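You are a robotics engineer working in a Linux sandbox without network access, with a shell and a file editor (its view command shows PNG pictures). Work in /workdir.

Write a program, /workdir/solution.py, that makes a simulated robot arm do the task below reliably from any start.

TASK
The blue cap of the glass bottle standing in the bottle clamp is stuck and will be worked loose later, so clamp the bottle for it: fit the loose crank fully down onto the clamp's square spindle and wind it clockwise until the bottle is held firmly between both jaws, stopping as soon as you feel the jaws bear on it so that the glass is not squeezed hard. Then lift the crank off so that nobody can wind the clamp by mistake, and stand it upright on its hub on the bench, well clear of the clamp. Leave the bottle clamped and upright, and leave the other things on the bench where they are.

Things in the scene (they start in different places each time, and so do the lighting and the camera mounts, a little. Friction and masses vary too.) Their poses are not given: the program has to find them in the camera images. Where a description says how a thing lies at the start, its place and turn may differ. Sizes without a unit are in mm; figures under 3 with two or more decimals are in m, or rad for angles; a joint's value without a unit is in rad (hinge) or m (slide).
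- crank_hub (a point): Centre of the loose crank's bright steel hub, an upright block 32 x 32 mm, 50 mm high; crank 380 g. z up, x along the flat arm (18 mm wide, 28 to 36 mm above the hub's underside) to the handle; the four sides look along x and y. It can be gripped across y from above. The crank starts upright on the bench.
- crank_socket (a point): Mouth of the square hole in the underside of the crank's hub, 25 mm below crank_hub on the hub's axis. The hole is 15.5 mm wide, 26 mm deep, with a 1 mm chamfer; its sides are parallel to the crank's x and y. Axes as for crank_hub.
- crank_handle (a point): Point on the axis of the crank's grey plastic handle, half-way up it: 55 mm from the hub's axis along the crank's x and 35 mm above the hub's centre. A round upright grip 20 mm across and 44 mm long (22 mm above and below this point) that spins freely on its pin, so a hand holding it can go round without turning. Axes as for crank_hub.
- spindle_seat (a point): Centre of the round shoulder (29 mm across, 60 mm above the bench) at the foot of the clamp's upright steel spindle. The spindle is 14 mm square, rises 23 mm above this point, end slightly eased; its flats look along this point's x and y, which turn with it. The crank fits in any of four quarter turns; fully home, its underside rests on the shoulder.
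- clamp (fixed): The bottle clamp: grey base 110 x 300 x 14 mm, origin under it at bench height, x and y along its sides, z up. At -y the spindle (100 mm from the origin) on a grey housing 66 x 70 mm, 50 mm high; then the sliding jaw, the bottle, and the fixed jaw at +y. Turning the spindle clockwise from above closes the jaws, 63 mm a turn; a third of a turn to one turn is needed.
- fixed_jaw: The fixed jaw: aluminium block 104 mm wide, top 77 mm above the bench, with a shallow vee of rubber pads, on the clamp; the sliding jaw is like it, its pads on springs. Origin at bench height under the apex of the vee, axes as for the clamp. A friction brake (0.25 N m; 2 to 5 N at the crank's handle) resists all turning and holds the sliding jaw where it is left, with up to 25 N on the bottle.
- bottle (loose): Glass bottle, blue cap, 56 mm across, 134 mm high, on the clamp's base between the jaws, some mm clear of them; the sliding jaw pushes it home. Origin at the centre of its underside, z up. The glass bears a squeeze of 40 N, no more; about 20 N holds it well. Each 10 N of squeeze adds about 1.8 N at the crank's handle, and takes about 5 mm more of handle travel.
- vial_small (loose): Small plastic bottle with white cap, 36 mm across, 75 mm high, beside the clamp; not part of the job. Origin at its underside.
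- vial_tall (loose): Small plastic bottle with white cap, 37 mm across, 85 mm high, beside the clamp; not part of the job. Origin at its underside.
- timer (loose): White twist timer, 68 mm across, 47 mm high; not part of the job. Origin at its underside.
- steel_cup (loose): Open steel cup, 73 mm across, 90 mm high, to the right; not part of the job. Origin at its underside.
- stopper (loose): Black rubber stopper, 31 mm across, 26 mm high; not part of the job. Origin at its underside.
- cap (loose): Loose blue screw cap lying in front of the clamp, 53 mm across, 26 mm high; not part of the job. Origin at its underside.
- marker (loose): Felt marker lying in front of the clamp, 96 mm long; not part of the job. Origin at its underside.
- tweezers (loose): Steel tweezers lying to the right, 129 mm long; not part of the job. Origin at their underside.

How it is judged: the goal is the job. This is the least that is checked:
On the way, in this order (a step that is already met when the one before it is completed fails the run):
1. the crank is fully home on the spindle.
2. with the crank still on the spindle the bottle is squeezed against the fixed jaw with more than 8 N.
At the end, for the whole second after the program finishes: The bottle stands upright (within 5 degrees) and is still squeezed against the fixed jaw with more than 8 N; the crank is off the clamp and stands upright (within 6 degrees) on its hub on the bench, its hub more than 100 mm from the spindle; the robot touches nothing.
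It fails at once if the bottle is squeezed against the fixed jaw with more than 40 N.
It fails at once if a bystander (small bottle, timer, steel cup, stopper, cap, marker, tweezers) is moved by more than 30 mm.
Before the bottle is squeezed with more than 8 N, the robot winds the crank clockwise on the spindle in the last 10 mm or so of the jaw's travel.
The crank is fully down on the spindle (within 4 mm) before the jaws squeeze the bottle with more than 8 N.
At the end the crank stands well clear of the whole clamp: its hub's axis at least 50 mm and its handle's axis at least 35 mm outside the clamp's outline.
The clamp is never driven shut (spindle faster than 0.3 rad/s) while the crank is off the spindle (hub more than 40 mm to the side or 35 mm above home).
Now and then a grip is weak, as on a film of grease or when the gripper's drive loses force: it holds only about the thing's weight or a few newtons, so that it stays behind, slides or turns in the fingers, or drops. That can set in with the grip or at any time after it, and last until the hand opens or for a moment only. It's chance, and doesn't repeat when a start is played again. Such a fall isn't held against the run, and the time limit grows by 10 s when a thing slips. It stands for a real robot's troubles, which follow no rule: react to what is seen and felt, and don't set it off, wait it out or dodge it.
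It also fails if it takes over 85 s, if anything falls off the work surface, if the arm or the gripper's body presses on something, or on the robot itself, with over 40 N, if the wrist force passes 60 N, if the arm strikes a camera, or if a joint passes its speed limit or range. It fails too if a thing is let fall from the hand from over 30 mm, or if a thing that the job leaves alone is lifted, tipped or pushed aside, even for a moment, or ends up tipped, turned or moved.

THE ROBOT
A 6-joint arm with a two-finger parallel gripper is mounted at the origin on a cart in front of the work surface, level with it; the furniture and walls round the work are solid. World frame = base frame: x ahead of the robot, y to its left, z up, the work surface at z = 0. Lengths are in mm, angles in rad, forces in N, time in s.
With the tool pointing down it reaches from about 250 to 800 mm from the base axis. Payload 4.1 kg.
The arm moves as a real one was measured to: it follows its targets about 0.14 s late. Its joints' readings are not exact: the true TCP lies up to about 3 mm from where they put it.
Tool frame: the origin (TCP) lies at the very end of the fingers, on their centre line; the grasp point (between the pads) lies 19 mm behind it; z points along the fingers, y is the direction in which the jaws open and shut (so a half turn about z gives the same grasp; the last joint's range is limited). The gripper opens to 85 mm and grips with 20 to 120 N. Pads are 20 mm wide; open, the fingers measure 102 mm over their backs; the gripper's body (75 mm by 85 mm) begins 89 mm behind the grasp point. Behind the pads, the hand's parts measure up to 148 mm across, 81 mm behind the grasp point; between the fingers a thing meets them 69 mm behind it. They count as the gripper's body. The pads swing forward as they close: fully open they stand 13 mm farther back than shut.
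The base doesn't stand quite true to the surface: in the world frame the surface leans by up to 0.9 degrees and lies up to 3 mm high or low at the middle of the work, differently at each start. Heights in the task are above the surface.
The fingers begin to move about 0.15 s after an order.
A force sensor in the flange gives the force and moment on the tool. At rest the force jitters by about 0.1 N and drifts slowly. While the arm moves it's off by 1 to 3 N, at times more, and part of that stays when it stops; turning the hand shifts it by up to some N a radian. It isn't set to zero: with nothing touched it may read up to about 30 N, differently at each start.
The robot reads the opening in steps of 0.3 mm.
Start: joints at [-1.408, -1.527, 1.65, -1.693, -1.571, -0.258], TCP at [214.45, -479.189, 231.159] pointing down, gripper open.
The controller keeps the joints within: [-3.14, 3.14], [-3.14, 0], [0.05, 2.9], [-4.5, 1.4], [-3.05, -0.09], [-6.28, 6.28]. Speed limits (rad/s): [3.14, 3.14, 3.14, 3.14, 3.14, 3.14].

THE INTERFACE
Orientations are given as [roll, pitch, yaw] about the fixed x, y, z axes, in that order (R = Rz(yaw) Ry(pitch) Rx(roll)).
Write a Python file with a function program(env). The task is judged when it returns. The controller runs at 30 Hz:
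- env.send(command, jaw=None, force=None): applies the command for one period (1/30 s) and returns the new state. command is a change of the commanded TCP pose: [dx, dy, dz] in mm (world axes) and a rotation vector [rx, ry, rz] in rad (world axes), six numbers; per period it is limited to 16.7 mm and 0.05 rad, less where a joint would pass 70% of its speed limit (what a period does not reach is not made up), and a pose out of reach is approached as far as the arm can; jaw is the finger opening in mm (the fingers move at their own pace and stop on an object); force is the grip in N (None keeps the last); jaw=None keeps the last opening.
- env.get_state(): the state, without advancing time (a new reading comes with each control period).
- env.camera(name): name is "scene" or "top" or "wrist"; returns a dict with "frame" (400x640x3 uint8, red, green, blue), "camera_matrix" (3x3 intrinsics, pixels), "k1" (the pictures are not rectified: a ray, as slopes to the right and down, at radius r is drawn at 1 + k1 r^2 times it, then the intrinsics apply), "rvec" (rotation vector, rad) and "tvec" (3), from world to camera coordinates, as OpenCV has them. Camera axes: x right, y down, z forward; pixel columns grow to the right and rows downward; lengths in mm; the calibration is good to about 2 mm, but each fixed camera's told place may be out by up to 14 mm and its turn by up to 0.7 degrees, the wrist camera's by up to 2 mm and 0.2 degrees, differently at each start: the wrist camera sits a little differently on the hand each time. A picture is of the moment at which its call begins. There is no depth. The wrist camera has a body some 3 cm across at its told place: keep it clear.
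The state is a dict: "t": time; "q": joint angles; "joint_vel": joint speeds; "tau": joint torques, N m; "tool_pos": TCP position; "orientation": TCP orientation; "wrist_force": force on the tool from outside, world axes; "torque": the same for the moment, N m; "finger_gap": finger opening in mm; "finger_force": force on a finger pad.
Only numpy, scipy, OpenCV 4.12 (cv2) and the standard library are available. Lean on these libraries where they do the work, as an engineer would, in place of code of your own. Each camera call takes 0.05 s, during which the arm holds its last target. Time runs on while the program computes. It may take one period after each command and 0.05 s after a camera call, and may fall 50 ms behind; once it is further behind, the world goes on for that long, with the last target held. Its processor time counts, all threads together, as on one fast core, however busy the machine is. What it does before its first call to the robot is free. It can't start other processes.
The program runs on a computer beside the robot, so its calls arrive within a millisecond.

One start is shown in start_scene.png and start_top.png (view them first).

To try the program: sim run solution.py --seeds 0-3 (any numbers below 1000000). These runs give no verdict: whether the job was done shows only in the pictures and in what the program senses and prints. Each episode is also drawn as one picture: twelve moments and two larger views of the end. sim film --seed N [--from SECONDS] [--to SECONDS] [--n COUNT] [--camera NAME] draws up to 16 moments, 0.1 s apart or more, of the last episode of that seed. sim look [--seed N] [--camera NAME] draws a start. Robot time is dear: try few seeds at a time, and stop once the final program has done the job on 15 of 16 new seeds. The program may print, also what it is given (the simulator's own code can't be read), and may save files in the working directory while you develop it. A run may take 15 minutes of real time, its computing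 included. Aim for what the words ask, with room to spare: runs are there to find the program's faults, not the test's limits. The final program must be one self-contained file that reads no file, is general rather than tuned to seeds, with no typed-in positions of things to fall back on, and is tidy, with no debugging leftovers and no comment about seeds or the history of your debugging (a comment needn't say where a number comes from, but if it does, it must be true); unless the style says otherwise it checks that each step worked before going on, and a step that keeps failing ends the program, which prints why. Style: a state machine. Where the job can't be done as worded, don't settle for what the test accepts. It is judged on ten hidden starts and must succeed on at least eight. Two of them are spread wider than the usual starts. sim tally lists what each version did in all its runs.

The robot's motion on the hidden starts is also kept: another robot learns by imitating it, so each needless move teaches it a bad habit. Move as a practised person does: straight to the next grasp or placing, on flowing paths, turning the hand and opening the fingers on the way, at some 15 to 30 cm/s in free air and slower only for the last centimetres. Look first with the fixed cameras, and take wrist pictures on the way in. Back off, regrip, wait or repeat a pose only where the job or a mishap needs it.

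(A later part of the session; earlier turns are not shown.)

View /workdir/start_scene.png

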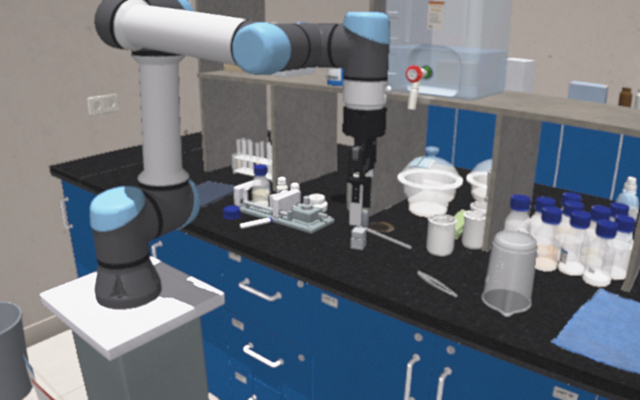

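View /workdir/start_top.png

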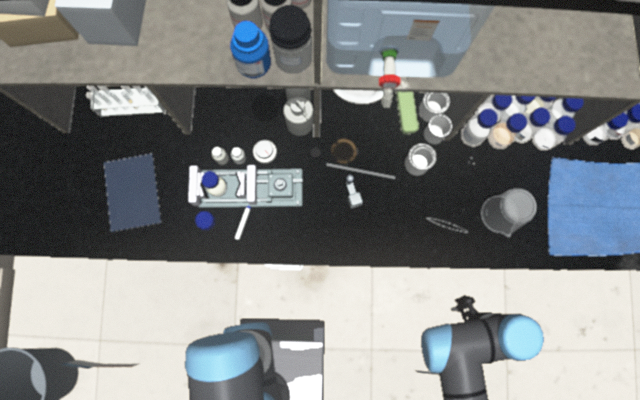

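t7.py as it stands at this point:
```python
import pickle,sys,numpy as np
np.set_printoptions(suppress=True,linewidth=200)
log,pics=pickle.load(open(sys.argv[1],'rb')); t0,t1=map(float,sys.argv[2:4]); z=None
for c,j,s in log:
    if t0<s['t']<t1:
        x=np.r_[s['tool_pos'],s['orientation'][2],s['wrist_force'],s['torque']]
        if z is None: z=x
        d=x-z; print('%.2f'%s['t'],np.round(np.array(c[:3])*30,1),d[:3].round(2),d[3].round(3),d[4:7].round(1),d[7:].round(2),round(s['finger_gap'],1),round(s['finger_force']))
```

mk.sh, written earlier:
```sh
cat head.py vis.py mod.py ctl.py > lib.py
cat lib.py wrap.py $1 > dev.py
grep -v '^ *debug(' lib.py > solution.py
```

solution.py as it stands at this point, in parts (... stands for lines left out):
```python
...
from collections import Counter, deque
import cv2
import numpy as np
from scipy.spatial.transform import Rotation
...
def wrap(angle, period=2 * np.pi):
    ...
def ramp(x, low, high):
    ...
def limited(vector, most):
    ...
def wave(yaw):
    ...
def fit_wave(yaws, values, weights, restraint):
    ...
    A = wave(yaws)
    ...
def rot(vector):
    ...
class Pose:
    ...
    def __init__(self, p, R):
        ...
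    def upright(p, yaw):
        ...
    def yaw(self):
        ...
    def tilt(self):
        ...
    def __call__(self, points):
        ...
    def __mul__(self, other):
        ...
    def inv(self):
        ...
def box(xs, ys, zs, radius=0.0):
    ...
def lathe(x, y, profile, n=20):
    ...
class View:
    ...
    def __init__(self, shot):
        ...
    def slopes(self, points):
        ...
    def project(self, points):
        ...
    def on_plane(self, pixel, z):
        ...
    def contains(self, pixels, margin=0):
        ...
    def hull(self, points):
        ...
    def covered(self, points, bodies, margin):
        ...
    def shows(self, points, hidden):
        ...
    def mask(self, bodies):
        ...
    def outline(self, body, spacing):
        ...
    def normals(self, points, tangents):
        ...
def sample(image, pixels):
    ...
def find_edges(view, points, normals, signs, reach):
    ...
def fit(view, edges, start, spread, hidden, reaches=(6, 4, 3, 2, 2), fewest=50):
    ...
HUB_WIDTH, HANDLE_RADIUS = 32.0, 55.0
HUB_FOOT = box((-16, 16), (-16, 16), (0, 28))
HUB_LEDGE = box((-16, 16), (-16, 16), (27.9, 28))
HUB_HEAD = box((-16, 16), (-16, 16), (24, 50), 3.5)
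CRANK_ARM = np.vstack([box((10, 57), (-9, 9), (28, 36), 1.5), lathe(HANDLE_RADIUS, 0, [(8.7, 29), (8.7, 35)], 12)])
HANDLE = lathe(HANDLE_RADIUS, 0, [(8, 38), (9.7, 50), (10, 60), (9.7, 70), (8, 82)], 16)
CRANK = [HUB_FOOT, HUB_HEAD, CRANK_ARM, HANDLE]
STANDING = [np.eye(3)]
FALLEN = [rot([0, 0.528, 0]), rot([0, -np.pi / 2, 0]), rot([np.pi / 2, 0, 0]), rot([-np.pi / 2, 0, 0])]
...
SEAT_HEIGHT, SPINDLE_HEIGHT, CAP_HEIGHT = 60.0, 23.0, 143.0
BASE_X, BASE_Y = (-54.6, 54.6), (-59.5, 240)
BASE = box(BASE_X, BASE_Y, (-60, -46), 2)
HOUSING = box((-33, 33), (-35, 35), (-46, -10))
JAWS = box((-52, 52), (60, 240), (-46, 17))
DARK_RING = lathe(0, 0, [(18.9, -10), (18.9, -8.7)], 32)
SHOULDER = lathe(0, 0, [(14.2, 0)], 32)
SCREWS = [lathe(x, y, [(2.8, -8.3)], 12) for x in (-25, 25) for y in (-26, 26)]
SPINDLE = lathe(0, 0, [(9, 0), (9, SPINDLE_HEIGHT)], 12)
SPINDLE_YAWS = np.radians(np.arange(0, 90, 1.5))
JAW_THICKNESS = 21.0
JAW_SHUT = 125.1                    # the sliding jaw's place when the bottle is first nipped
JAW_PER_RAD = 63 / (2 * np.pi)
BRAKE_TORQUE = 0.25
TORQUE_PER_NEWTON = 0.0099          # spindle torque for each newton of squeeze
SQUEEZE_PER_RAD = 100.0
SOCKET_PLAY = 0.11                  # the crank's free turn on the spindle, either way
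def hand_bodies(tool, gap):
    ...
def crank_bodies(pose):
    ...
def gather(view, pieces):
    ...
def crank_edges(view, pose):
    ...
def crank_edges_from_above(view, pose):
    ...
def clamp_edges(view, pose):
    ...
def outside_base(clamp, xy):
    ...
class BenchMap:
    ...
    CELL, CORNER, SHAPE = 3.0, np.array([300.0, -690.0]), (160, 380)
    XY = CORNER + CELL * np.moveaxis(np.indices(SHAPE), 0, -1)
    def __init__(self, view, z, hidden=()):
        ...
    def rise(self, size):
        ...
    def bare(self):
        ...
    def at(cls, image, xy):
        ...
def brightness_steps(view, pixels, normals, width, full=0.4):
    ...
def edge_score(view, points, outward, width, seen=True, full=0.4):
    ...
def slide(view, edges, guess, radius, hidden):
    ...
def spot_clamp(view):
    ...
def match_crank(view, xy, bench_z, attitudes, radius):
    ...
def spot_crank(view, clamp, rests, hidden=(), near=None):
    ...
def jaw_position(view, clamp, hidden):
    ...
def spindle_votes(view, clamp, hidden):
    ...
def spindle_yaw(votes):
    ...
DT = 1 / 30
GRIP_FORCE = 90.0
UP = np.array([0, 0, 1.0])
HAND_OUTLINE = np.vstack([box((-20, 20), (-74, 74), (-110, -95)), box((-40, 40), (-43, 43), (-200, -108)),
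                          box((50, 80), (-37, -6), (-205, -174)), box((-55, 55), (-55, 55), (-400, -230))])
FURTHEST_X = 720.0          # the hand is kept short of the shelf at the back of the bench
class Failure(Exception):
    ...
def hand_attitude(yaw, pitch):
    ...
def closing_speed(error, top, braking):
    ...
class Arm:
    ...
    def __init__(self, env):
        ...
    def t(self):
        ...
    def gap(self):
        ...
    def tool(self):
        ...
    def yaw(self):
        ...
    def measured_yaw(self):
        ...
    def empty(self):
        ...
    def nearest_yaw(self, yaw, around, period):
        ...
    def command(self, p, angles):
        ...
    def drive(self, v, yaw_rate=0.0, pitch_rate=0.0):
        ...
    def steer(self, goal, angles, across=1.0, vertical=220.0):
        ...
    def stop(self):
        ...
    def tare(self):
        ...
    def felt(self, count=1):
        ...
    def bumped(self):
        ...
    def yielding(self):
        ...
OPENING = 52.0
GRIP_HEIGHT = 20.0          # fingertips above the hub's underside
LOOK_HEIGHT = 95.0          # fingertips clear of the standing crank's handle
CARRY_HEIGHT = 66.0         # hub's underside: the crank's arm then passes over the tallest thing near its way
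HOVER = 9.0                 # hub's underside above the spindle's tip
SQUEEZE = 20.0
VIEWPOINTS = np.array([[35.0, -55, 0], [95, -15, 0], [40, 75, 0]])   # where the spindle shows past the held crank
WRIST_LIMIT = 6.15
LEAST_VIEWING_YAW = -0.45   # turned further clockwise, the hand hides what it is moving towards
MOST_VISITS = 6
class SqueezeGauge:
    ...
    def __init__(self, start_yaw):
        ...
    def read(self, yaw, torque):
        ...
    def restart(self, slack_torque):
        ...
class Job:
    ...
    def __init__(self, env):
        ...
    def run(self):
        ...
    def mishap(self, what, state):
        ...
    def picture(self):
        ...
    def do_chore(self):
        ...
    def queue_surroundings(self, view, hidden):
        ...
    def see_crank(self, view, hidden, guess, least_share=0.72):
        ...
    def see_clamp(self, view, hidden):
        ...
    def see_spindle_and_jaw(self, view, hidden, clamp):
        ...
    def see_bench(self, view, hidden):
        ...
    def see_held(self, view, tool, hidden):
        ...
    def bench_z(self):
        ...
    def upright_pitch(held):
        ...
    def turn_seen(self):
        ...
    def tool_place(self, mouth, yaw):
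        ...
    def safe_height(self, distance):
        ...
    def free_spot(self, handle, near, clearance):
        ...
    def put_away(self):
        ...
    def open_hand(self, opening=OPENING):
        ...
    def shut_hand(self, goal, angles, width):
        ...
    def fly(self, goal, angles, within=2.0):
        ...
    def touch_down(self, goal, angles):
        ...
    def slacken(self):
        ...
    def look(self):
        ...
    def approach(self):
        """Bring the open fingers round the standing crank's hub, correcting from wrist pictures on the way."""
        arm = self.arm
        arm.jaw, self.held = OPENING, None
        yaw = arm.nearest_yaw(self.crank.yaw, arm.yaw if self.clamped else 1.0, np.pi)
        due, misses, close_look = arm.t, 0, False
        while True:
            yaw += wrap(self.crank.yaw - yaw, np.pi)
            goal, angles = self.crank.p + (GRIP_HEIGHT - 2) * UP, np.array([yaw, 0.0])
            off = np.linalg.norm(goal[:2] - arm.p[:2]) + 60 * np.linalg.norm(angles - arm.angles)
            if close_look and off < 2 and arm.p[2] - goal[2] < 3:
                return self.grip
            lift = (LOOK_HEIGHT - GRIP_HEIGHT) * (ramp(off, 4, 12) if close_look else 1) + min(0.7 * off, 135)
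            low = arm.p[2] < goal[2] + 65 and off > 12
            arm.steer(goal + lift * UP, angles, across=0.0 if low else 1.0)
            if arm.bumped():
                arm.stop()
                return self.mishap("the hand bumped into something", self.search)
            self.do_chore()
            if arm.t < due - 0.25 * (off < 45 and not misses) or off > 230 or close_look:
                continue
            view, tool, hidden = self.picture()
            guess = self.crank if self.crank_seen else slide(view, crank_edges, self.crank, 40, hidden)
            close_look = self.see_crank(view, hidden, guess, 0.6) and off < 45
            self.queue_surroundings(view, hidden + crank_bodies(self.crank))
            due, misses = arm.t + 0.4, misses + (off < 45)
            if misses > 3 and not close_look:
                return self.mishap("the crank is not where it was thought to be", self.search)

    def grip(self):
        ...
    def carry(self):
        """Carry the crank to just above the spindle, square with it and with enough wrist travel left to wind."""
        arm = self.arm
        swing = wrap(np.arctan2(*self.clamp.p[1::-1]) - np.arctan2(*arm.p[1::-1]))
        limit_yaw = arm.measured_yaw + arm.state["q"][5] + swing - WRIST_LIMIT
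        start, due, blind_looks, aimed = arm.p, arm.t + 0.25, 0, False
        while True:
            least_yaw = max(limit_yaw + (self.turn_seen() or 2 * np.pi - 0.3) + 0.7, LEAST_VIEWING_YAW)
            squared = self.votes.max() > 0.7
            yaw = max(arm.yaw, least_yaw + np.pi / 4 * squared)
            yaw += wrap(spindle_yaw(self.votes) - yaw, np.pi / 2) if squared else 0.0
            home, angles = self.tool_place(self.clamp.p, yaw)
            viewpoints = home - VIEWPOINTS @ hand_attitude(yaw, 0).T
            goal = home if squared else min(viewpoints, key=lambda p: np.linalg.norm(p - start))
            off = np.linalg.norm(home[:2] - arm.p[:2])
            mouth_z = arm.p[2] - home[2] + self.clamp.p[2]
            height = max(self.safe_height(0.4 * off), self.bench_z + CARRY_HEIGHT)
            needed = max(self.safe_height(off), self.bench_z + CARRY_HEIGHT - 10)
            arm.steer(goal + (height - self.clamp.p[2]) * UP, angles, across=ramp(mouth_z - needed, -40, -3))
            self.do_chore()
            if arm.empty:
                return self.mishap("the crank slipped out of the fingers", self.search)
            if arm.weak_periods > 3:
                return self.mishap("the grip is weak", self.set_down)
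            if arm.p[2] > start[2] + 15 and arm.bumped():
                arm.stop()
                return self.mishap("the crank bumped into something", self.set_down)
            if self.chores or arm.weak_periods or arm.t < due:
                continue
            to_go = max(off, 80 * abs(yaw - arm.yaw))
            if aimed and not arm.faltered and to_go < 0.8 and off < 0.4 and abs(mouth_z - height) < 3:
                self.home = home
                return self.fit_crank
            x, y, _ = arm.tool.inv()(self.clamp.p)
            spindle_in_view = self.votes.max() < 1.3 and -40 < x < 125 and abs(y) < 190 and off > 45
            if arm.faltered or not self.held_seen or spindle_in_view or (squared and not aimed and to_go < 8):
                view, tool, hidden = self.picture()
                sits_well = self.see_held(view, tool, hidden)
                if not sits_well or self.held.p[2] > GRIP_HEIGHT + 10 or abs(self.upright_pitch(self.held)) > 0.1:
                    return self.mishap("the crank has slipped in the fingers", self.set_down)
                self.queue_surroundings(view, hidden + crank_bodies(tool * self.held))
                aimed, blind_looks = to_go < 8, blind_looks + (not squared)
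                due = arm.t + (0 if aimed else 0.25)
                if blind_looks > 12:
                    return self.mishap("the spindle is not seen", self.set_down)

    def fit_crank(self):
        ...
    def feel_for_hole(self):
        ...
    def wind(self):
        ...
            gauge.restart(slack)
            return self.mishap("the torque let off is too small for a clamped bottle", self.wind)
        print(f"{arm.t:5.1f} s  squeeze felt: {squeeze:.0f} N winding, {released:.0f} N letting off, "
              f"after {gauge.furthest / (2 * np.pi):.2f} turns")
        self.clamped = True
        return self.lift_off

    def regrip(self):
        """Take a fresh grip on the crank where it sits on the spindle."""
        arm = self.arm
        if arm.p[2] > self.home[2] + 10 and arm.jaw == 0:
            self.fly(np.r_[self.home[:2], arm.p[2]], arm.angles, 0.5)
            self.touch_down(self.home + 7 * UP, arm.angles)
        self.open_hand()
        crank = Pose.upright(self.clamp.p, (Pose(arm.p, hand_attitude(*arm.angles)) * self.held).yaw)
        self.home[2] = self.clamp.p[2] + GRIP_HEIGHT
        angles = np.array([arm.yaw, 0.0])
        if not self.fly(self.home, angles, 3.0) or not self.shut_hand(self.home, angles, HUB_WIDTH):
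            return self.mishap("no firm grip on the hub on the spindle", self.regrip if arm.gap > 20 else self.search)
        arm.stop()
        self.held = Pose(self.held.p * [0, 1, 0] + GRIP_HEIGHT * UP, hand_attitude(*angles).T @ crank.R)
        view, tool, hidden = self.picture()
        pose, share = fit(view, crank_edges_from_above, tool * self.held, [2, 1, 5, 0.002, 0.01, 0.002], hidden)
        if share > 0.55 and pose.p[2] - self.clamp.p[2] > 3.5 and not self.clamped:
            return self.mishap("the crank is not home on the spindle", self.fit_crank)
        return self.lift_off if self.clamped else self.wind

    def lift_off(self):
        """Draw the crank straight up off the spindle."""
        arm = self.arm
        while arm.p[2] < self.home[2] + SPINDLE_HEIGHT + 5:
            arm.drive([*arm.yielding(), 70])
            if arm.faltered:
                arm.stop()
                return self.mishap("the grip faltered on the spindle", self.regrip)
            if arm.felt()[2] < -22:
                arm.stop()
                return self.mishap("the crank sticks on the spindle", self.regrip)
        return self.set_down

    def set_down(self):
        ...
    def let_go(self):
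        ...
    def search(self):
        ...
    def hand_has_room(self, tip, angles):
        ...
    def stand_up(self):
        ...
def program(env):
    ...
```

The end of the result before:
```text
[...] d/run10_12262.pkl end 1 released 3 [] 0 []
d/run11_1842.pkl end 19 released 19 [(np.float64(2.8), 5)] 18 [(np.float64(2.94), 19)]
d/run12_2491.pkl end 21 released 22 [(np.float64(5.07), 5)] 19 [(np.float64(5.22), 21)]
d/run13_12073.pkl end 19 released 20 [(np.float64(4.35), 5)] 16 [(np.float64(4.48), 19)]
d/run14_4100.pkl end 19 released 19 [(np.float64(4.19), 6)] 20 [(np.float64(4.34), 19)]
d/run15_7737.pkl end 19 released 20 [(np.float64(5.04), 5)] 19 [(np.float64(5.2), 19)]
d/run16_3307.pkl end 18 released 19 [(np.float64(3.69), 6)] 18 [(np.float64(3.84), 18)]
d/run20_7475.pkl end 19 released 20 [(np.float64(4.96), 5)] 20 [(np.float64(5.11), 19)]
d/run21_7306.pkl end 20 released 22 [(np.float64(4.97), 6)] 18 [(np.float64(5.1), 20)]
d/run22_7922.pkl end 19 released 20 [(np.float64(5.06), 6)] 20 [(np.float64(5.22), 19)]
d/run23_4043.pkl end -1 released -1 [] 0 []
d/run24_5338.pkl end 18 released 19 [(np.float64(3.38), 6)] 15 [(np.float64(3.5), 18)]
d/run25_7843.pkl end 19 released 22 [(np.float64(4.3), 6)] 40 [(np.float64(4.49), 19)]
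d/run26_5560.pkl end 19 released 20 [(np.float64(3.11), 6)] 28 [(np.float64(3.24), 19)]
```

```bash
cd /workdir && python3 - <<'E'
s=open('ctl.py').read()
old=s[s.index("    def regrip(self):"):s.index("    def lift_off(self):")]
new='''    def regrip(self):
        """Take a fresh grip on the crank where it sits on the spindle, home or on the tip."""
        arm = self.arm
        if arm.jaw == 0 and arm.p[2] > self.home[2] + 12:
            self.fly(np.r_[self.home[:2], arm.p[2]], arm.angles, 0.5)
            self.touch_down(self.home + 12 * UP, arm.angles)
        self.open_hand()
        crank = Pose.upright(self.clamp.p, (Pose(arm.p, hand_attitude(*arm.angles)) * self.held).yaw)
        view, _, hidden = self.picture()
        guesses = [Pose(crank.p + height * UP, crank.R) for height in (0, SPINDLE_HEIGHT)]
        pose, share = max((fit(view, crank_edges_from_above, guess, [2, 2, 5, 0.01, 0.01, 0.05], hidden)
                           for guess in guesses), key=lambda f: f[1])
        debug('regrip', pose.p - self.clamp.p, share)
        raised = pose.p[2] - crank.p[2] if share > 0.55 and pose.p[2] - crank.p[2] > 3.5 else 0.0
        self.home[2] = crank.p[2] + GRIP_HEIGHT
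        goal, angles = self.home + raised * UP, np.array([arm.yaw, 0.0])
        if not self.fly(goal, angles, 3.0) or not self.shut_hand(goal, angles, HUB_WIDTH):
            return self.mishap("no firm grip on the hub on the spindle", self.regrip if arm.gap > 20 else self.search)
        arm.stop()
        self.held = Pose(self.held.p * [0, 1, 0] + GRIP_HEIGHT * UP, hand_attitude(*angles).T @ crank.R)
        if self.clamped:
            return self.lift_off
        return self.mishap("the crank is not home on the spindle", self.fit_crank) if raised else self.wind

'''
open('ctl.py','w').write(s.replace(old,new))
E
cp fault.py fd.py; cat >> fd.py <<'E'
_PLAN=[('fit_crank',lambda t,j:t>0.75,'open',0.3),('wind',lambda t,j:t>0.9,'open',0.3),('lift_off',lambda t,j:t>0.3,'open',0.5),('lift_off',lambda t,j:t>0.38,'open',0.5)]
E
sh mk.sh fd.py; sim run dev.py --seeds 17 | tee o.txt | grep -v '# *\(crank\|clamp\|held\|spindle\)'
```

```text
seed 17: ran (22.62 s, 0.05 s of it while the program computed)
  peaks (forces smoothed over 0.04 s; joint_speed as a share of its limit): {'wrist_N': 20.24, 'joint_speed': 0.41}
  printed:
      0.0 s  look
      0.0 s  approach
      3.0 s  grip
      3.4 s  carry
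      4.0 s  the crank has slipped in the fingers
      4.0 s  set_down
          # spot [558.0, -126.0, 0.0]
          # down [-0.232, 0.112, 0.427]
      5.5 s  let_go
      5.8 s  approach
      6.5 s  grip
      6.9 s  carry
      8.7 s  fit_crank
       >>> FAULT fit_crank open 9.5 [555.  31. 103.]
          # contact 9.867 8.885 [-0.033, -0.373, 4.329, 0.001]
      9.9 s  the crank has slid in the fingers
      9.9 s  regrip
          # regrip [0.085, -0.272, 0.277] 0.705
     10.8 s  wind
       >>> FAULT wind open 11.72 [554.  31.  86.]
     12.2 s  the grip faltered while winding
     12.2 s  regrip
          # regrip [-0.217, -0.142, 0.456] 0.623
     13.0 s  wind
          # wound 3.169 3.112 3.048 [0.251, 0.009, 0.016] [np.float64(95.0)]
     16.4 s  squeeze felt: 18 N winding, 18 N letting off, after 0.50 turns
     16.4 s  lift_off
       >>> FAULT lift_off open 16.7 [554.  31. 106.]
     16.8 s  set_down
          # spot [510.0, -114.0, 5.001]
     16.9 s  the grip faltered just above the spindle
     16.9 s  regrip
          # regrip [-0.248, -0.709, 0.716] 0.76
     18.1 s  lift_off
     18.4 s  set_down
          # spot [510.0, -114.0, 5.001]
          # down [-0.245, 0.151, -0.094]
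     20.3 s  let_go
    done: the bottle is clamped and the crank stands clear of the clamp
    log d/run27_5492.pkl
seed 17 drawn, picture: /workdir/pics/film_35_17.png
1 run
```

```bash
cd /workdir && head -40 o.txt; python3 t7.py d/run27_5492.pkl 3.2 4.2
```

```text
seed 17: ran (22.62 s, 0.05 s of it while the program computed)
  peaks (forces smoothed over 0.04 s; joint_speed as a share of its limit): {'wrist_N': 20.24, 'joint_speed': 0.41}
  printed:
      0.0 s  look
      0.0 s  approach
          # crank 1.383 [588.73, -255.726, 0.705] 1.861 0.832
          # crank 1.8 [588.537, -255.307, -1.269] 1.856 0.969
          # crank 2.117 [587.88, -255.76, -3.144] 1.859 0.947
      3.0 s  grip
      3.4 s  carry
          # held 3.667 [1.053, 0.119, 16.883] 0.0 0.957 False
          # held 4.05 [-5.043, 0.403, 27.965] -0.104 0.664 False
      4.0 s  the crank has slipped in the fingers
      4.0 s  set_down
          # spot [558.0, -126.0, 0.0]
          # held 4.267 [-6.217, 0.572, 28.724] -0.123 0.696 False
          # down [-0.232, 0.112, 0.427]
      5.5 s  let_go
          # crank 5.817 [557.954, -128.135, 2.632] 1.855 0.962
      5.8 s  approach
          # crank 5.9 [557.895, -127.991, 2.879] 1.854 0.964
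      6.5 s  grip
      6.9 s  carry
          # held 7.183 [0.116, 0.119, 21.17] 0.0 0.927 False
          # held 7.6 [0.574, 0.069, 20.713] 0.0 0.831 True
          # clamp 7.683 [555.826, 31.287, 65.057] -0.125 0.951
          #    spindle 1.467 1.34 None
          # held 8.283 [0.866, -0.044, 20.825] 0.0 0.702 True
          # clamp 8.367 [555.077, 31.215, 65.001] -0.128 0.927
          #    spindle 0.0 0.0 95.0
      8.7 s  fit_crank
       >>> FAULT fit_crank open 9.5 [555.  31. 103.]
          # contact 9.867 8.885 [-0.033, -0.373, 4.329, 0.001]
      9.9 s  the crank has slid in the fingers
      9.9 s  regrip
          # regrip [0.085, -0.272, 0.277] 0.705
     10.8 s  wind
       >>> FAULT wind open 11.72 [554.  31.  86.]
     12.2 s  the grip faltered while winding
     12.2 s  regrip
3.23 [0. 0. 0.] [0. 0. 0.] 0.0 [0. 0. 0.] [0. 0. 0.] 45.9 0
3.27 [0. 0. 0.] [ 0.02 -0.01 -0.14] 0.0 [ 0.1 -0.1 -0.2] [ 0.02  0.01 -0.02] 41.0 0
3.30 [0. 0. 0.] [ 0.04 -0.02 -0.22] 0.0 [ 0.4 -0.2  0.1] [ 0.02  0.01 -0.02] 36.1 0
3.33 [0. 0. 0.] [ 0.02 -0.1  -0.22] 0.0 [ 3.7  3.4 19.4] [ 1.02 -0.64 -0.11] 31.2 16
3.37 [0. 0. 0.] [ 0.41 -0.28  0.33] 0.001 [-2.4  0.9  6.5] [ 0.43  0.48 -0.  ] 28.1 90
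3.40 [0. 0. 0.] [ 0.46 -0.32  0.4 ] 0.001 [-0.7 -0.1  7.4] [ 0.17  0.13 -0.02] 28.1 90
3.43 [ 0.   0.  33.3] [ 0.46 -0.31  0.39] 0.001 [-1.   0.2  7.8] [ 0.16  0.16 -0.03] 28.1 90
3.47 [ 0.   0.  66.7] [ 0.43 -0.28  0.44] 0.001 [ 0.5 -0.7  3.7] [-0.05 -0.28 -0.03] 28.1 90
3.50 [  0.   0. 100.] [ 0.27 -0.17  0.62] 0.001 [ 0.8 -0.3 -3. ] [-0.04 -0.11 -0.02] 28.1 89
3.53 [  0.    0.  133.3] [-0.12  0.08  1.14] 0.001 [-0.2 -0.2 -4.9] [ 0.06  0.03 -0.05] 28.1 89
3.57 [  0.    0.  166.7] [-0.34  0.24  2.6 ] 0.001 [ 0.   0.8 -6.3] [ 0.01  0.02 -0.01] 28.1 89
3.60 [  0.   0. 200.] [-0.42  0.29  5.15] 0.001 [ 0.7  0.9 -5.8] [-0.01  0.   -0.01] 28.1 89
3.63 [ -0.5  27.6 218.7] [-0.44  0.31  8.76] 0.001 [ 0.5  0.1 -4.9] [-0.01 -0.   -0.03] 28.1 89
3.67 [ -1.   60.  210.9] [-0.42  0.35 13.41] 0.001 [-0.   0.9 -5.1] [-0.06 -0.01 -0.02] 28.1 89
3.75 [ -1.5  91.2 199.1] [-0.    1.39 27.16] 0.001 [ 0.8  0.2 -2.1] [-0.01 -0.06 -0.01] 28.1 89
3.78 [ -1.9 121.4 185. ] [ 0.09  2.11 31.51] 0.001 [ 0.6 -1.  -4.3] [-0.17 -0.02 -0.02] 28.1 89
3.82 [ -2.4 149.3 166.9] [-0.11  3.55 35.75] 0.0 [ 0.  -1.  -4.7] [-0.21  0.04 -0.02] 28.1 89
3.85 [ -2.7 173.8 144.2] [-0.25  5.81 40.45] 0.0 [ 0.6 -1.9 -4.2] [-0.22  0.04 -0.03] 28.1 89
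3.88 [ -3.1 193.9 117.7] [-0.29  8.96 45.5 ] 0.0 [-0.2 -0.8 -4.4] [-0.14  0.06 -0.05] 28.1 89
3.92 [ -3.3 210.5  88.8] [-0.28 12.98 50.58] 0.0 [ 1.5 -1.8 -3.8] [-0.19  0.02 -0.03] 28.1 89
3.95 [ -3.5 224.6  58.6] [-0.26 17.86 55.33] 0.0 [ 1.4 -1.1 -4. ] [-0.16 -0.03 -0.02] 28.6 78
3.98 [ -3.7 236.8  27.5] [-0.24 23.51 59.53] 0.0 [ 0.2 -1.7 -2.4] [-0.07  0.04 -0.02] 31.0 26
4.02 [ -3.9 247.9  -3.9] [-0.27 29.84 62.98] 0.0 [-0.2 -1.7 -2.2] [-0.04 -0.02 -0.03] 31.0 24
4.05 [ -4.1 259.4 -35.2] [-0.31 36.67 65.55] 0.0 [ 0.2 -0.9 -3.2] [ 0.51  0.37 -0.03] 27.1 88
4.13 [-25.7 245.4 -14. ] [-0.57 54.38 68.19] 0.001 [ 0.6  2.7 -3.6] [ 0.53 -0.02 -0.05] 26.8 97
4.17 [-47.3 230.3   6.4] [-0.79 59.73 68.41] 0.001 [ 0.1 -0.3 -3.5] [-0.05 -0.04 -0.03] 26.8 97
```

```bash
cd /workdir && sh mk.sh && awk 'length>120{print FILENAME": "FNR": "length": "$0}' solution.py; grep -n 'debug' solution.py; python3 - <<'E'
import ast,re,collections
src=open('solution.py').read(); t=ast.parse(src)
names=collections.Counter(re.findall(r'[A-Za-z_]\w*',src))
print([n for n in {x.id for x in ast.walk(t) if isinstance(x,ast.Name)}|{x.name for x in ast.walk(t) if isinstance(x,(ast.FunctionDef,ast.ClassDef))} if names[n]==1])
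for f in ast.walk(t):
    if isinstance(f,ast.FunctionDef):
        st={x.id for x in ast.walk(f) if isinstance(x,ast.Name) and isinstance(x.ctx,ast.Store)}|{a.arg for a in f.args.args}
        ld={x.id for x in ast.walk(f) if isinstance(x,ast.Name) and isinstance(x.ctx,ast.Load)}
        if st-ld-{'_','self'}: print(f.name,st-ld)
E
head -16 solution.py
```

```text
solution.py: 831: 121:             arm.drive([*closing_speed(goal[:2] - arm.p[:2], 30, 550), -speed], *closing_speed(angles - arm.angles, 1, 3))
solution.py: 991: 122:         """Turn clockwise, briskly while the jaw is seen to be far from the bottle, until the torque shows the squeeze."""
solution.py: 1006: 121:             # The hub's axis is a little off the tool's, so the fingertips must go round a small circle, which is learnt.
['complex', 'program', 'zip', 'Exception', '__mul__', '__call__', 'bool', 'classmethod']
approach {'tool'}
"""Clamp the bottle: fit the crank on the spindle, wind until the jaws bear, put the crank away.

The top camera gives rough poses; wrist pictures taken on the way refine them by fitting models to edges.
The hand holds the crank by its hub throughout and winds by turning the wrist, so the sensor reads the
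spindle's torque directly. Units: mm, rad, N, N m, s.
"""
from collections import Counter, deque

import cv2
import numpy as np
from scipy.spatial.transform import Rotation

cv2.setNumThreads(1)


# ---------------------------------------------------------------- geometry
```

```bash
cd /workdir && python3 - <<'E'
s=open('ctl.py').read()
def rep(a,b):
    global s
    assert s.count(a)==1,(s.count(a),a)
    s=s.replace(a,b)
rep('''            arm.drive([*closing_speed(goal[:2] - arm.p[:2], 30, 550), -speed], *closing_speed(angles - arm.angles, 1, 3))
''','''            across = closing_speed(goal[:2] - arm.p[:2], 30, 550)
            arm.drive([*across, -speed], *closing_speed(angles - arm.angles, 1, 3))
''')
rep("Turn clockwise, briskly while the jaw is seen to be far from the bottle, until the torque shows the squeeze.","Turn clockwise, briskly while the jaw is far from the bottle, until the torque shows the squeeze.")
rep("# The hub's axis is a little off the tool's, so the fingertips must go round a small circle, which is learnt.","# The hub's axis is a little off the tool's, so the fingertips go round a small circle, which is learnt.")
rep('''            view, tool, hidden = self.picture()
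            guess = self.crank if''','''            view, _, hidden = self.picture()
            guess = self.crank if''')
open('ctl.py','w').write(s)
E
sh mk.sh; sim run solution.py --seeds 100-103
```

```text
seed 100: ran (16.22 s, 0.33 s of it while the program computed)
  peaks (forces smoothed over 0.04 s; joint_speed as a share of its limit): {'wrist_N': 14.39, 'joint_speed': 0.49}
  printed:
      0.0 s  look
      0.0 s  approach
      2.7 s  grip
      3.1 s  carry
      5.6 s  fit_crank
      7.2 s  wind
     11.7 s  squeeze felt: 19 N winding, 20 N letting off, after 0.48 turns
     11.7 s  lift_off
     12.1 s  set_down
     13.9 s  let_go
    done: the bottle is clamped and the crank stands clear of the clamp
seed 101: ran (16.98 s, 0.23 s of it while the program computed)
  peaks (forces smoothed over 0.04 s; joint_speed as a share of its limit): {'wrist_N': 15.67, 'joint_speed': 0.45}
  printed:
      0.0 s  look
      0.0 s  approach
      3.2 s  grip
      3.6 s  carry
      5.8 s  fit_crank
      7.7 s  wind
     12.6 s  squeeze felt: 21 N winding, 20 N letting off, after 0.58 turns
     12.6 s  lift_off
     13.0 s  set_down
     14.7 s  let_go
    done: the bottle is clamped and the crank stands clear of the clamp
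seed 102: ran (16.22 s, 0.09 s of it while the program computed)
  peaks (forces smoothed over 0.04 s; joint_speed as a share of its limit): {'wrist_N': 12.23, 'joint_speed': 0.54}
  printed:
      0.0 s  look
      0.0 s  approach
      2.6 s  grip
      3.0 s  carry
      5.0 s  fit_crank
      6.4 s  wind
     11.6 s  squeeze felt: 19 N winding, 19 N letting off, after 0.60 turns
     11.6 s  lift_off
     12.0 s  set_down
     13.9 s  let_go
    done: the bottle is clamped and the crank stands clear of the clamp
seed 103: ran (15.56 s, 0.17 s of it while the program computed)
  peaks (forces smoothed over 0.04 s; joint_speed as a share of its limit): {'wrist_N': 10.33, 'joint_speed': 0.36}
  printed:
      0.0 s  look
      0.0 s  approach
      2.5 s  grip
      2.9 s  carry
      5.2 s  fit_crank
      6.6 s  wind
     11.1 s  squeeze felt: 18 N winding, 19 N letting off, after 0.51 turns
     11.1 s  lift_off
     11.5 s  set_down
     13.2 s  let_go
    done: the bottle is clamped and the crank stands clear of the clamp
seed 100 drawn, picture: /workdir/pics/film_39_100.png
seed 101 drawn, picture: /workdir/pics/film_39_101.png
seed 102 drawn, picture: /workdir/pics/film_39_102.png
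seed 103 drawn, picture: /workdir/pics/film_39_103.png
4 run
```

View /workdir/pics/film_39_101.png

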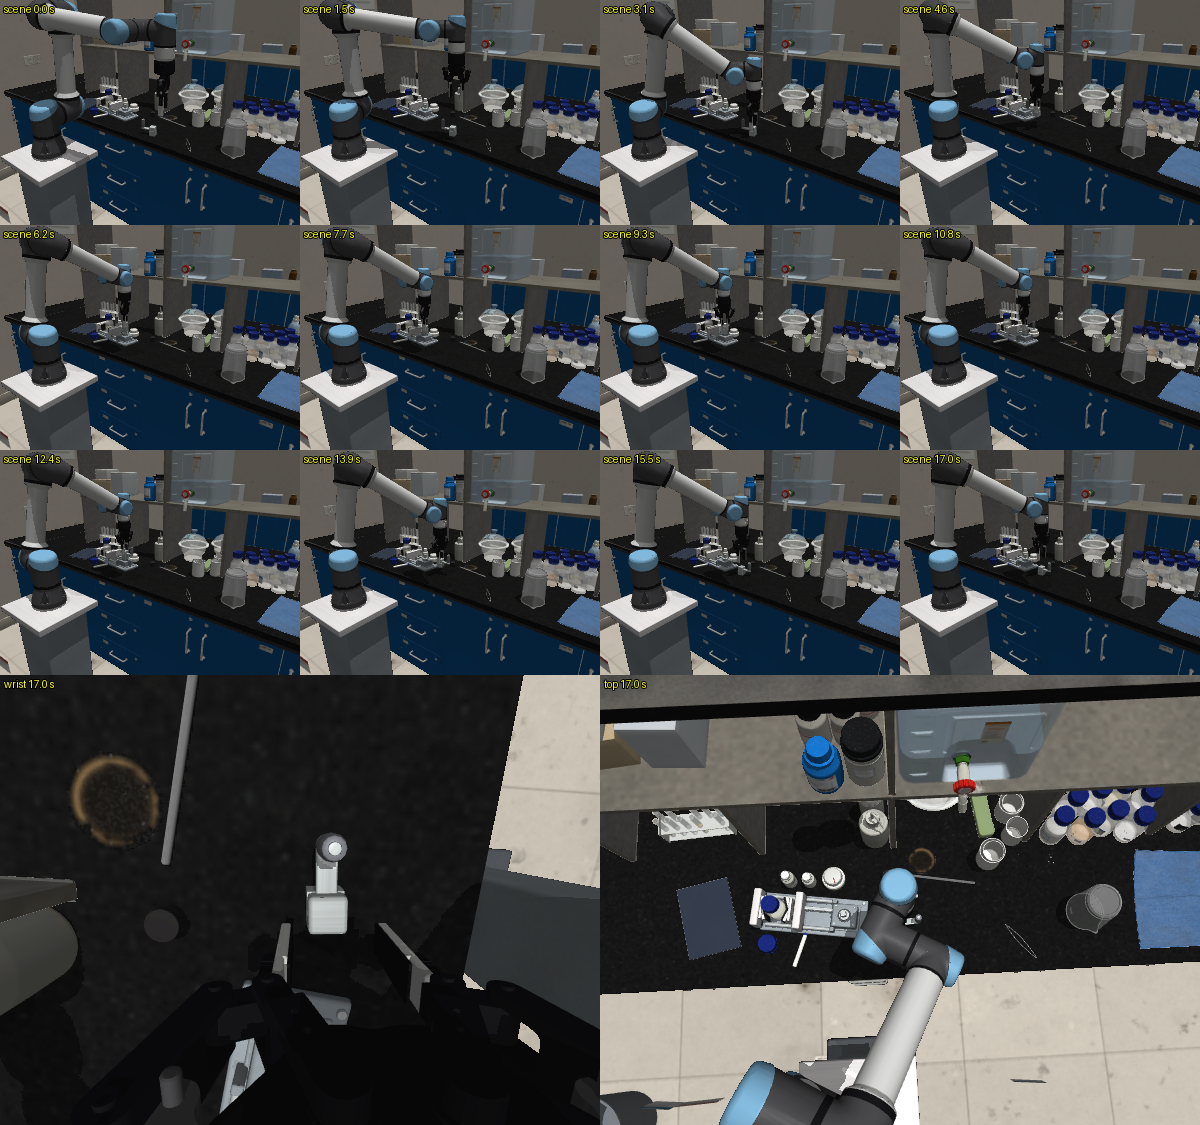

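```bash
cd /workdir && sim run solution.py --seeds 104-109 | grep -v ' s  \(look\|grip\|lift_off\)$'
```

```text
seed 104: ran (17.56 s, 0.11 s of it while the program computed)
  peaks (forces smoothed over 0.04 s; joint_speed as a share of its limit): {'wrist_N': 14.64, 'joint_speed': 0.37}
  printed:
      0.0 s  approach
      3.3 s  carry
      5.1 s  fit_crank
      6.6 s  wind
      7.8 s  the grip faltered while winding
      7.8 s  regrip
      8.6 s  wind
     12.9 s  squeeze felt: 19 N winding, 19 N letting off, after 0.61 turns
     13.4 s  set_down
     15.2 s  let_go
    done: the bottle is clamped and the crank stands clear of the clamp
seed 105: ran (17.17 s, 0.14 s of it while the program computed)
  peaks (forces smoothed over 0.04 s; joint_speed as a share of its limit): {'wrist_N': 10.64, 'joint_speed': 0.36}
  printed:
      0.0 s  approach
      2.9 s  carry
      5.2 s  fit_crank
      6.7 s  wind
     12.6 s  squeeze felt: 19 N winding, 19 N letting off, after 0.76 turns
     13.1 s  set_down
     14.9 s  let_go
    done: the bottle is clamped and the crank stands clear of the clamp
seed 106: ran (14.8 s, 0.08 s of it while the program computed)
  peaks (forces smoothed over 0.04 s; joint_speed as a share of its limit): {'wrist_N': 15.23, 'joint_speed': 0.36}
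  printed:
      0.0 s  approach
      3.0 s  carry
      4.5 s  fit_crank
      6.0 s  wind
     10.2 s  squeeze felt: 19 N winding, 20 N letting off, after 0.47 turns
     10.7 s  set_down
     12.5 s  let_go
    done: the bottle is clamped and the crank stands clear of the clamp
seed 107: ran (16.62 s, 0.22 s of it while the program computed)
  peaks (forces smoothed over 0.04 s; joint_speed as a share of its limit): {'wrist_N': 11.65, 'joint_speed': 0.36}
  printed:
      0.0 s  approach
      3.0 s  carry
      4.9 s  fit_crank
      6.5 s  wind
     12.1 s  squeeze felt: 20 N winding, 20 N letting off, after 0.67 turns
     12.5 s  set_down
     14.3 s  let_go
    done: the bottle is clamped and the crank stands clear of the clamp
seed 108: ran (16.66 s, 0.06 s of it while the program computed)
  peaks (forces smoothed over 0.04 s; joint_speed as a share of its limit): {'wrist_N': 11.03, 'joint_speed': 0.39}
  printed:
      0.0 s  approach
      2.7 s  carry
      4.6 s  fit_crank
      6.0 s  wind
     12.1 s  squeeze felt: 19 N winding, 18 N letting off, after 0.77 turns
     12.5 s  set_down
     14.3 s  let_go
    done: the bottle is clamped and the crank stands clear of the clamp
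seed 109: ran (20.73 s, 0.35 s of it while the program computed)
  peaks (forces smoothed over 0.04 s; joint_speed as a share of its limit): {'wrist_N': 10.55, 'joint_speed': 0.36}
  printed:
      0.0 s  approach
      3.5 s  carry
      3.7 s  the grip is weak
      3.7 s  set_down
      3.9 s  the crank slipped out of the fingers
      3.9 s  search
      4.8 s  approach
      6.7 s  carry
      8.9 s  fit_crank
     10.5 s  wind
     16.1 s  squeeze felt: 20 N winding, 21 N letting off, after 0.73 turns
     16.6 s  set_down
     18.4 s  let_go
    done: the bottle is clamped and the crank stands clear of the clamp
seed 104 drawn, picture: /workdir/pics/film_45_104.png
seed 105 drawn, picture: /workdir/pics/film_45_105.png
seed 106 drawn, picture: /workdir/pics/film_45_106.png
seed 107 drawn, picture: /workdir/pics/film_45_107.png
seed 108 drawn, picture: /workdir/pics/film_45_108.png
seed 109 drawn, picture: /workdir/pics/film_45_109.png
6 run
```

```bash
cd /workdir && sim run solution.py --seeds 110-115 | grep -v ' s  \(look\|grip\|lift_off\)$'; sim tally | tail -3
```

```text
seed 110: ran (17.76 s, 0.29 s of it while the program computed)
  peaks (forces smoothed over 0.04 s; joint_speed as a share of its limit): {'wrist_N': 15.04, 'joint_speed': 0.43}
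  printed:
      0.0 s  approach
      3.5 s  carry
      5.3 s  fit_crank
      6.9 s  wind
     12.9 s  squeeze felt: 18 N winding, 18 N letting off, after 0.78 turns
     13.3 s  set_down
     15.4 s  let_go
    done: the bottle is clamped and the crank stands clear of the clamp
seed 111: ran (16.68 s)
  peaks (forces smoothed over 0.04 s; joint_speed as a share of its limit): {'wrist_N': 10.39, 'joint_speed': 0.45}
  printed:
      0.0 s  approach
      3.4 s  carry
      5.8 s  fit_crank
      7.4 s  wind
     12.2 s  squeeze felt: 19 N winding, 20 N letting off, after 0.55 turns
     12.6 s  set_down
     14.4 s  let_go
    done: the bottle is clamped and the crank stands clear of the clamp
seed 112: ran (19.25 s, 0.17 s of it while the program computed)
  peaks (forces smoothed over 0.04 s; joint_speed as a share of its limit): {'wrist_N': 12.92, 'joint_speed': 0.36}
  printed:
      0.0 s  approach
      3.2 s  carry
      6.0 s  fit_crank
      8.7 s  wind
     14.8 s  squeeze felt: 19 N winding, 21 N letting off, after 0.82 turns
     15.2 s  set_down
     16.9 s  let_go
    done: the bottle is clamped and the crank stands clear of the clamp
seed 113: ran (22.94 s, 0.19 s of it while the program computed)
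  peaks (forces smoothed over 0.04 s; joint_speed as a share of its limit): {'wrist_N': 15.91, 'joint_speed': 0.45}
  printed:
      0.0 s  approach
      3.5 s  carry
      4.9 s  the crank has slipped in the fingers
      4.9 s  set_down
      6.8 s  let_go
      7.1 s  approach
      8.2 s  carry
      9.6 s  fit_crank
     11.1 s  wind
     12.4 s  the grip faltered while winding
     12.4 s  regrip
     13.1 s  wind
     18.4 s  squeeze felt: 19 N winding, 20 N letting off, after 0.78 turns
     18.8 s  set_down
     20.6 s  let_go
    done: the bottle is clamped and the crank stands clear of the clamp
seed 114: ran (17.48 s, 0.05 s of it while the program computed)
  peaks (forces smoothed over 0.04 s; joint_speed as a share of its limit): {'wrist_N': 13.09, 'joint_speed': 0.37}
  printed:
      0.0 s  approach
      3.2 s  carry
      5.3 s  fit_crank
      7.0 s  wind
     12.9 s  squeeze felt: 18 N winding, 18 N letting off, after 0.73 turns
     13.3 s  set_down
     15.2 s  let_go
    done: the bottle is clamped and the crank stands clear of the clamp
seed 115: ran (18.13 s, 0.05 s of it while the program computed)
  peaks (forces smoothed over 0.04 s; joint_speed as a share of its limit): {'wrist_N': 12.13, 'joint_speed': 0.39}
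  printed:
      0.0 s  approach
      3.4 s  carry
      5.6 s  fit_crank
      7.2 s  wind
     13.6 s  squeeze felt: 18 N winding, 21 N letting off, after 0.79 turns
     14.0 s  set_down
     15.8 s  let_go
    done: the bottle is clamped and the crank stands clear of the clamp
seed 110 drawn, picture: /workdir/pics/film_51_110.png
seed 111 drawn, picture: /workdir/pics/film_51_111.png
seed 112 drawn, picture: /workdir/pics/film_51_112.png
seed 113 drawn, picture: /workdir/pics/film_51_113.png
seed 114 drawn, picture: /workdir/pics/film_51_114.png
seed 115 drawn, picture: /workdir/pics/film_51_115.png
6 run
version 12, dev.py: 1 runs, on seeds 17; peak wrist force 15 N, highest fall 6 mm, largest shift of a thing to be left alone 0 mm
version 13, dev.py: 1 runs, on seeds 17; peak wrist force 20 N, highest fall 8 mm, largest shift of a thing to be left alone 0 mm
version 14, solution.py as it stands: 16 runs, on seeds 100-115; peak wrist force 16 N, highest fall 0 mm, largest shift of a thing to be left alone 0 mm
```

```bash
cd /workdir && python3 - <<'E'
import cv2,glob,numpy as np
ims=[]
for s in range(100,116):
    im=cv2.imread(sorted(glob.glob(f'pics/film_*_{s}.png'))[-1])
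    a=cv2.resize(im[675:,:600],(267,200),interpolation=cv2.INTER_AREA); b=im[820:1020,700:1000]
    t=np.ascontiguousarray(np.hstack([a,b])); cv2.putText(t,str(s),(5,195),0,.7,(0,255,255),2); ims.append(t)
cv2.imwrite('a.png',np.vstack([np.hstack(ims[i:i+3]+[ims[0]*0]*(3-len(ims[i:i+3]))) for i in range(0,16,3)]))
E
sim film --seed 112 --from 6 --to 9 --n 8 --camera wrist; grep -n '#' solution.py | grep -v -- '-----' | cut -c1-150; grep -n 'open(\|seed\|debug' solution.py
```

View /workdir/a.png

```text
picture: /workdir/pics/part_1_112.png
216:# Crank: origin at the socket's mouth, x towards the handle.
227:# Clamp: origin at the spindle's seat, y towards the bottle.
239:JAW_SHUT = 125.1                    # the sliding jaw's place when the bottle is first nipped
242:TORQUE_PER_NEWTON = 0.0099          # spindle torque for each newton of squeeze
244:SOCKET_PLAY = 0.11                  # the crank's free turn on the spindle, either way
487:FURTHEST_X = 720.0          # the hand is kept short of the shelf at the back of the bench
617:GRIP_HEIGHT = 20.0          # fingertips above the hub's underside
618:LOOK_HEIGHT = 95.0          # fingertips clear of the standing crank's handle
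619:CARRY_HEIGHT = 66.0         # hub's underside: the crank's arm then passes over the tallest thing near its way
620:HOVER = 9.0                 # hub's underside above the spindle's tip
622:VIEWPOINTS = np.array([[35.0, -55, 0], [95, -15, 0], [40, 75, 0]])   # where the spindle shows past the held crank
624:LEAST_VIEWING_YAW = -0.45   # turned further clockwise, the hand hides what it is moving towards
646:            if advancing and -10 < squeeze < 5:     # far below the course, the crank is only loose in its play
649:            self.nipped_at = None                   # too soft for the jaws' springs: the bottle is only pushed along
662:        self.mount = None                       # the tool's pose in the wrist camera's frame
665:        self.held, self.held_seen = None, False  # the crank's pose in the tool's frame
669:        self.chores = deque()                   # picture work, done a piece in each control period
670:        self.home = None                        # where the fingertips are when the crank is home
1007:            # The hub's axis is a little off the tool's, so the fingertips go round a small circle, which is learnt.
1190:        # A crank that lay flat hangs from its free-spinning handle, and so comes up with its hub on the far side.
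```

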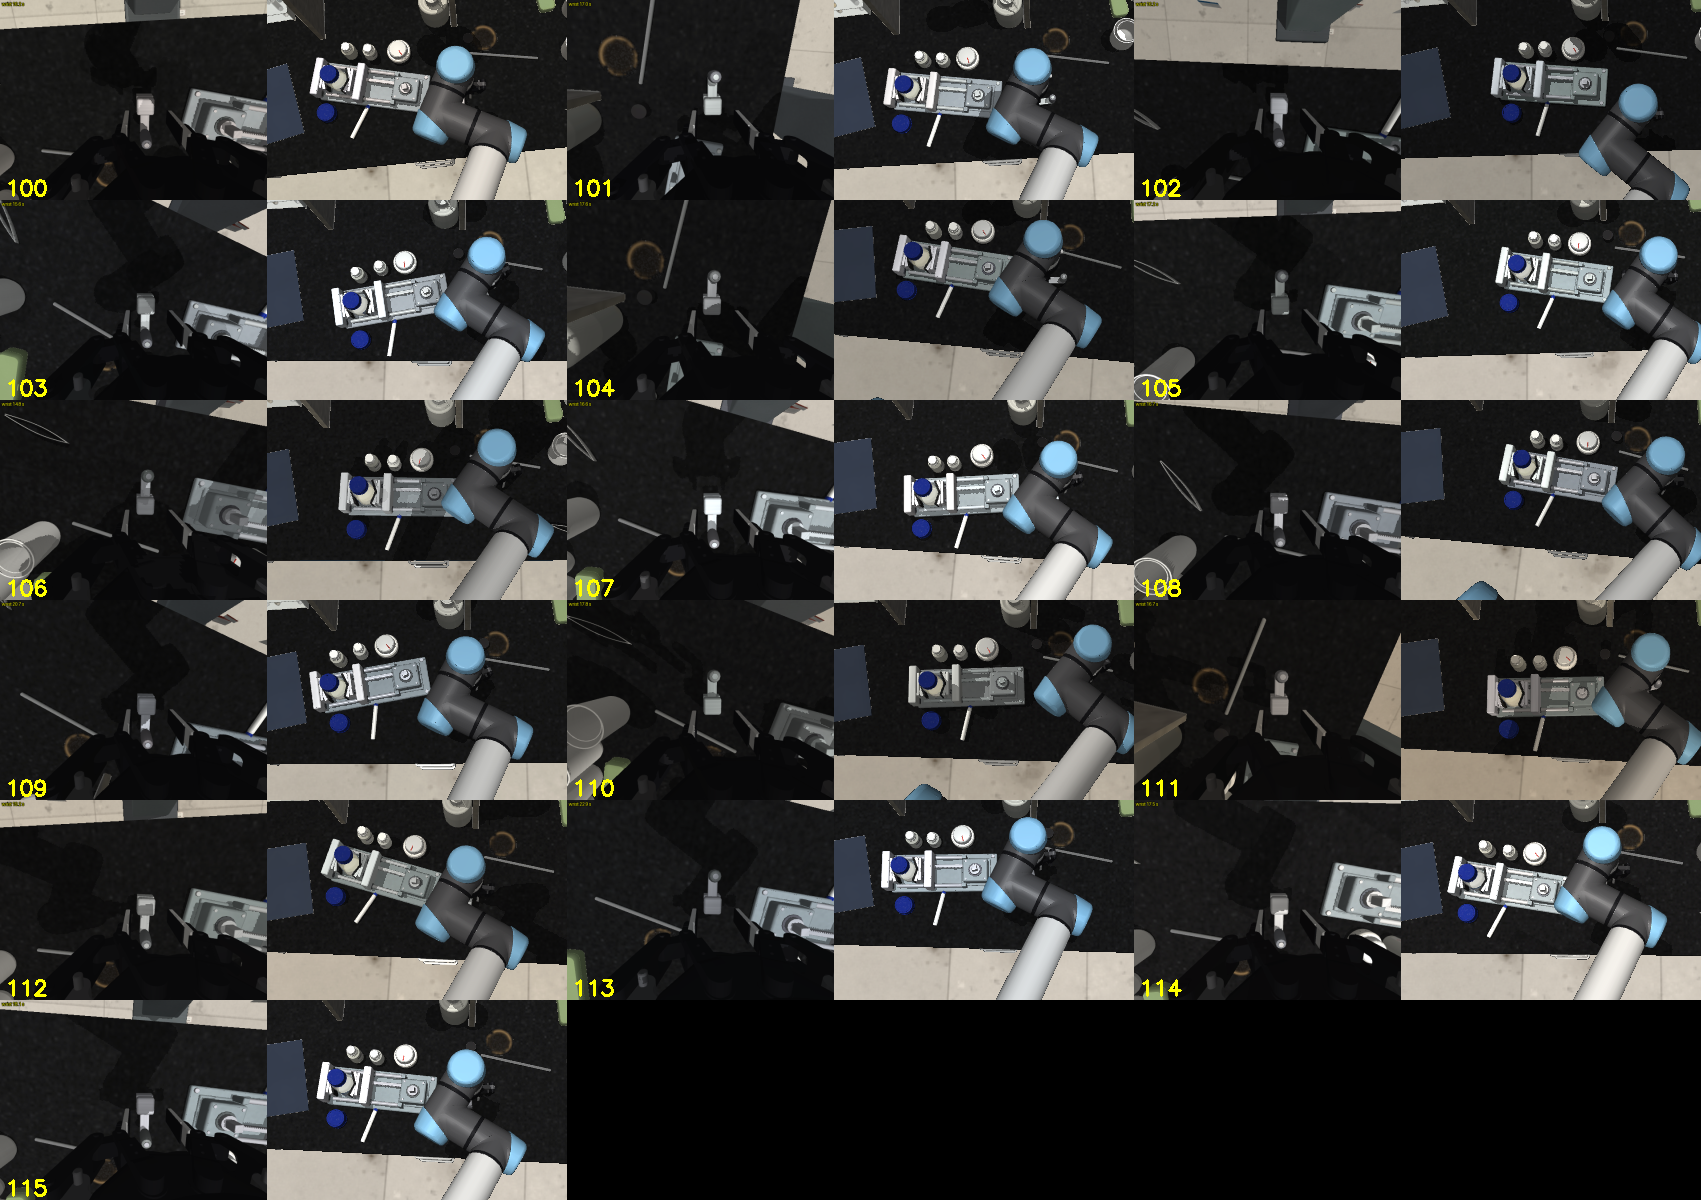

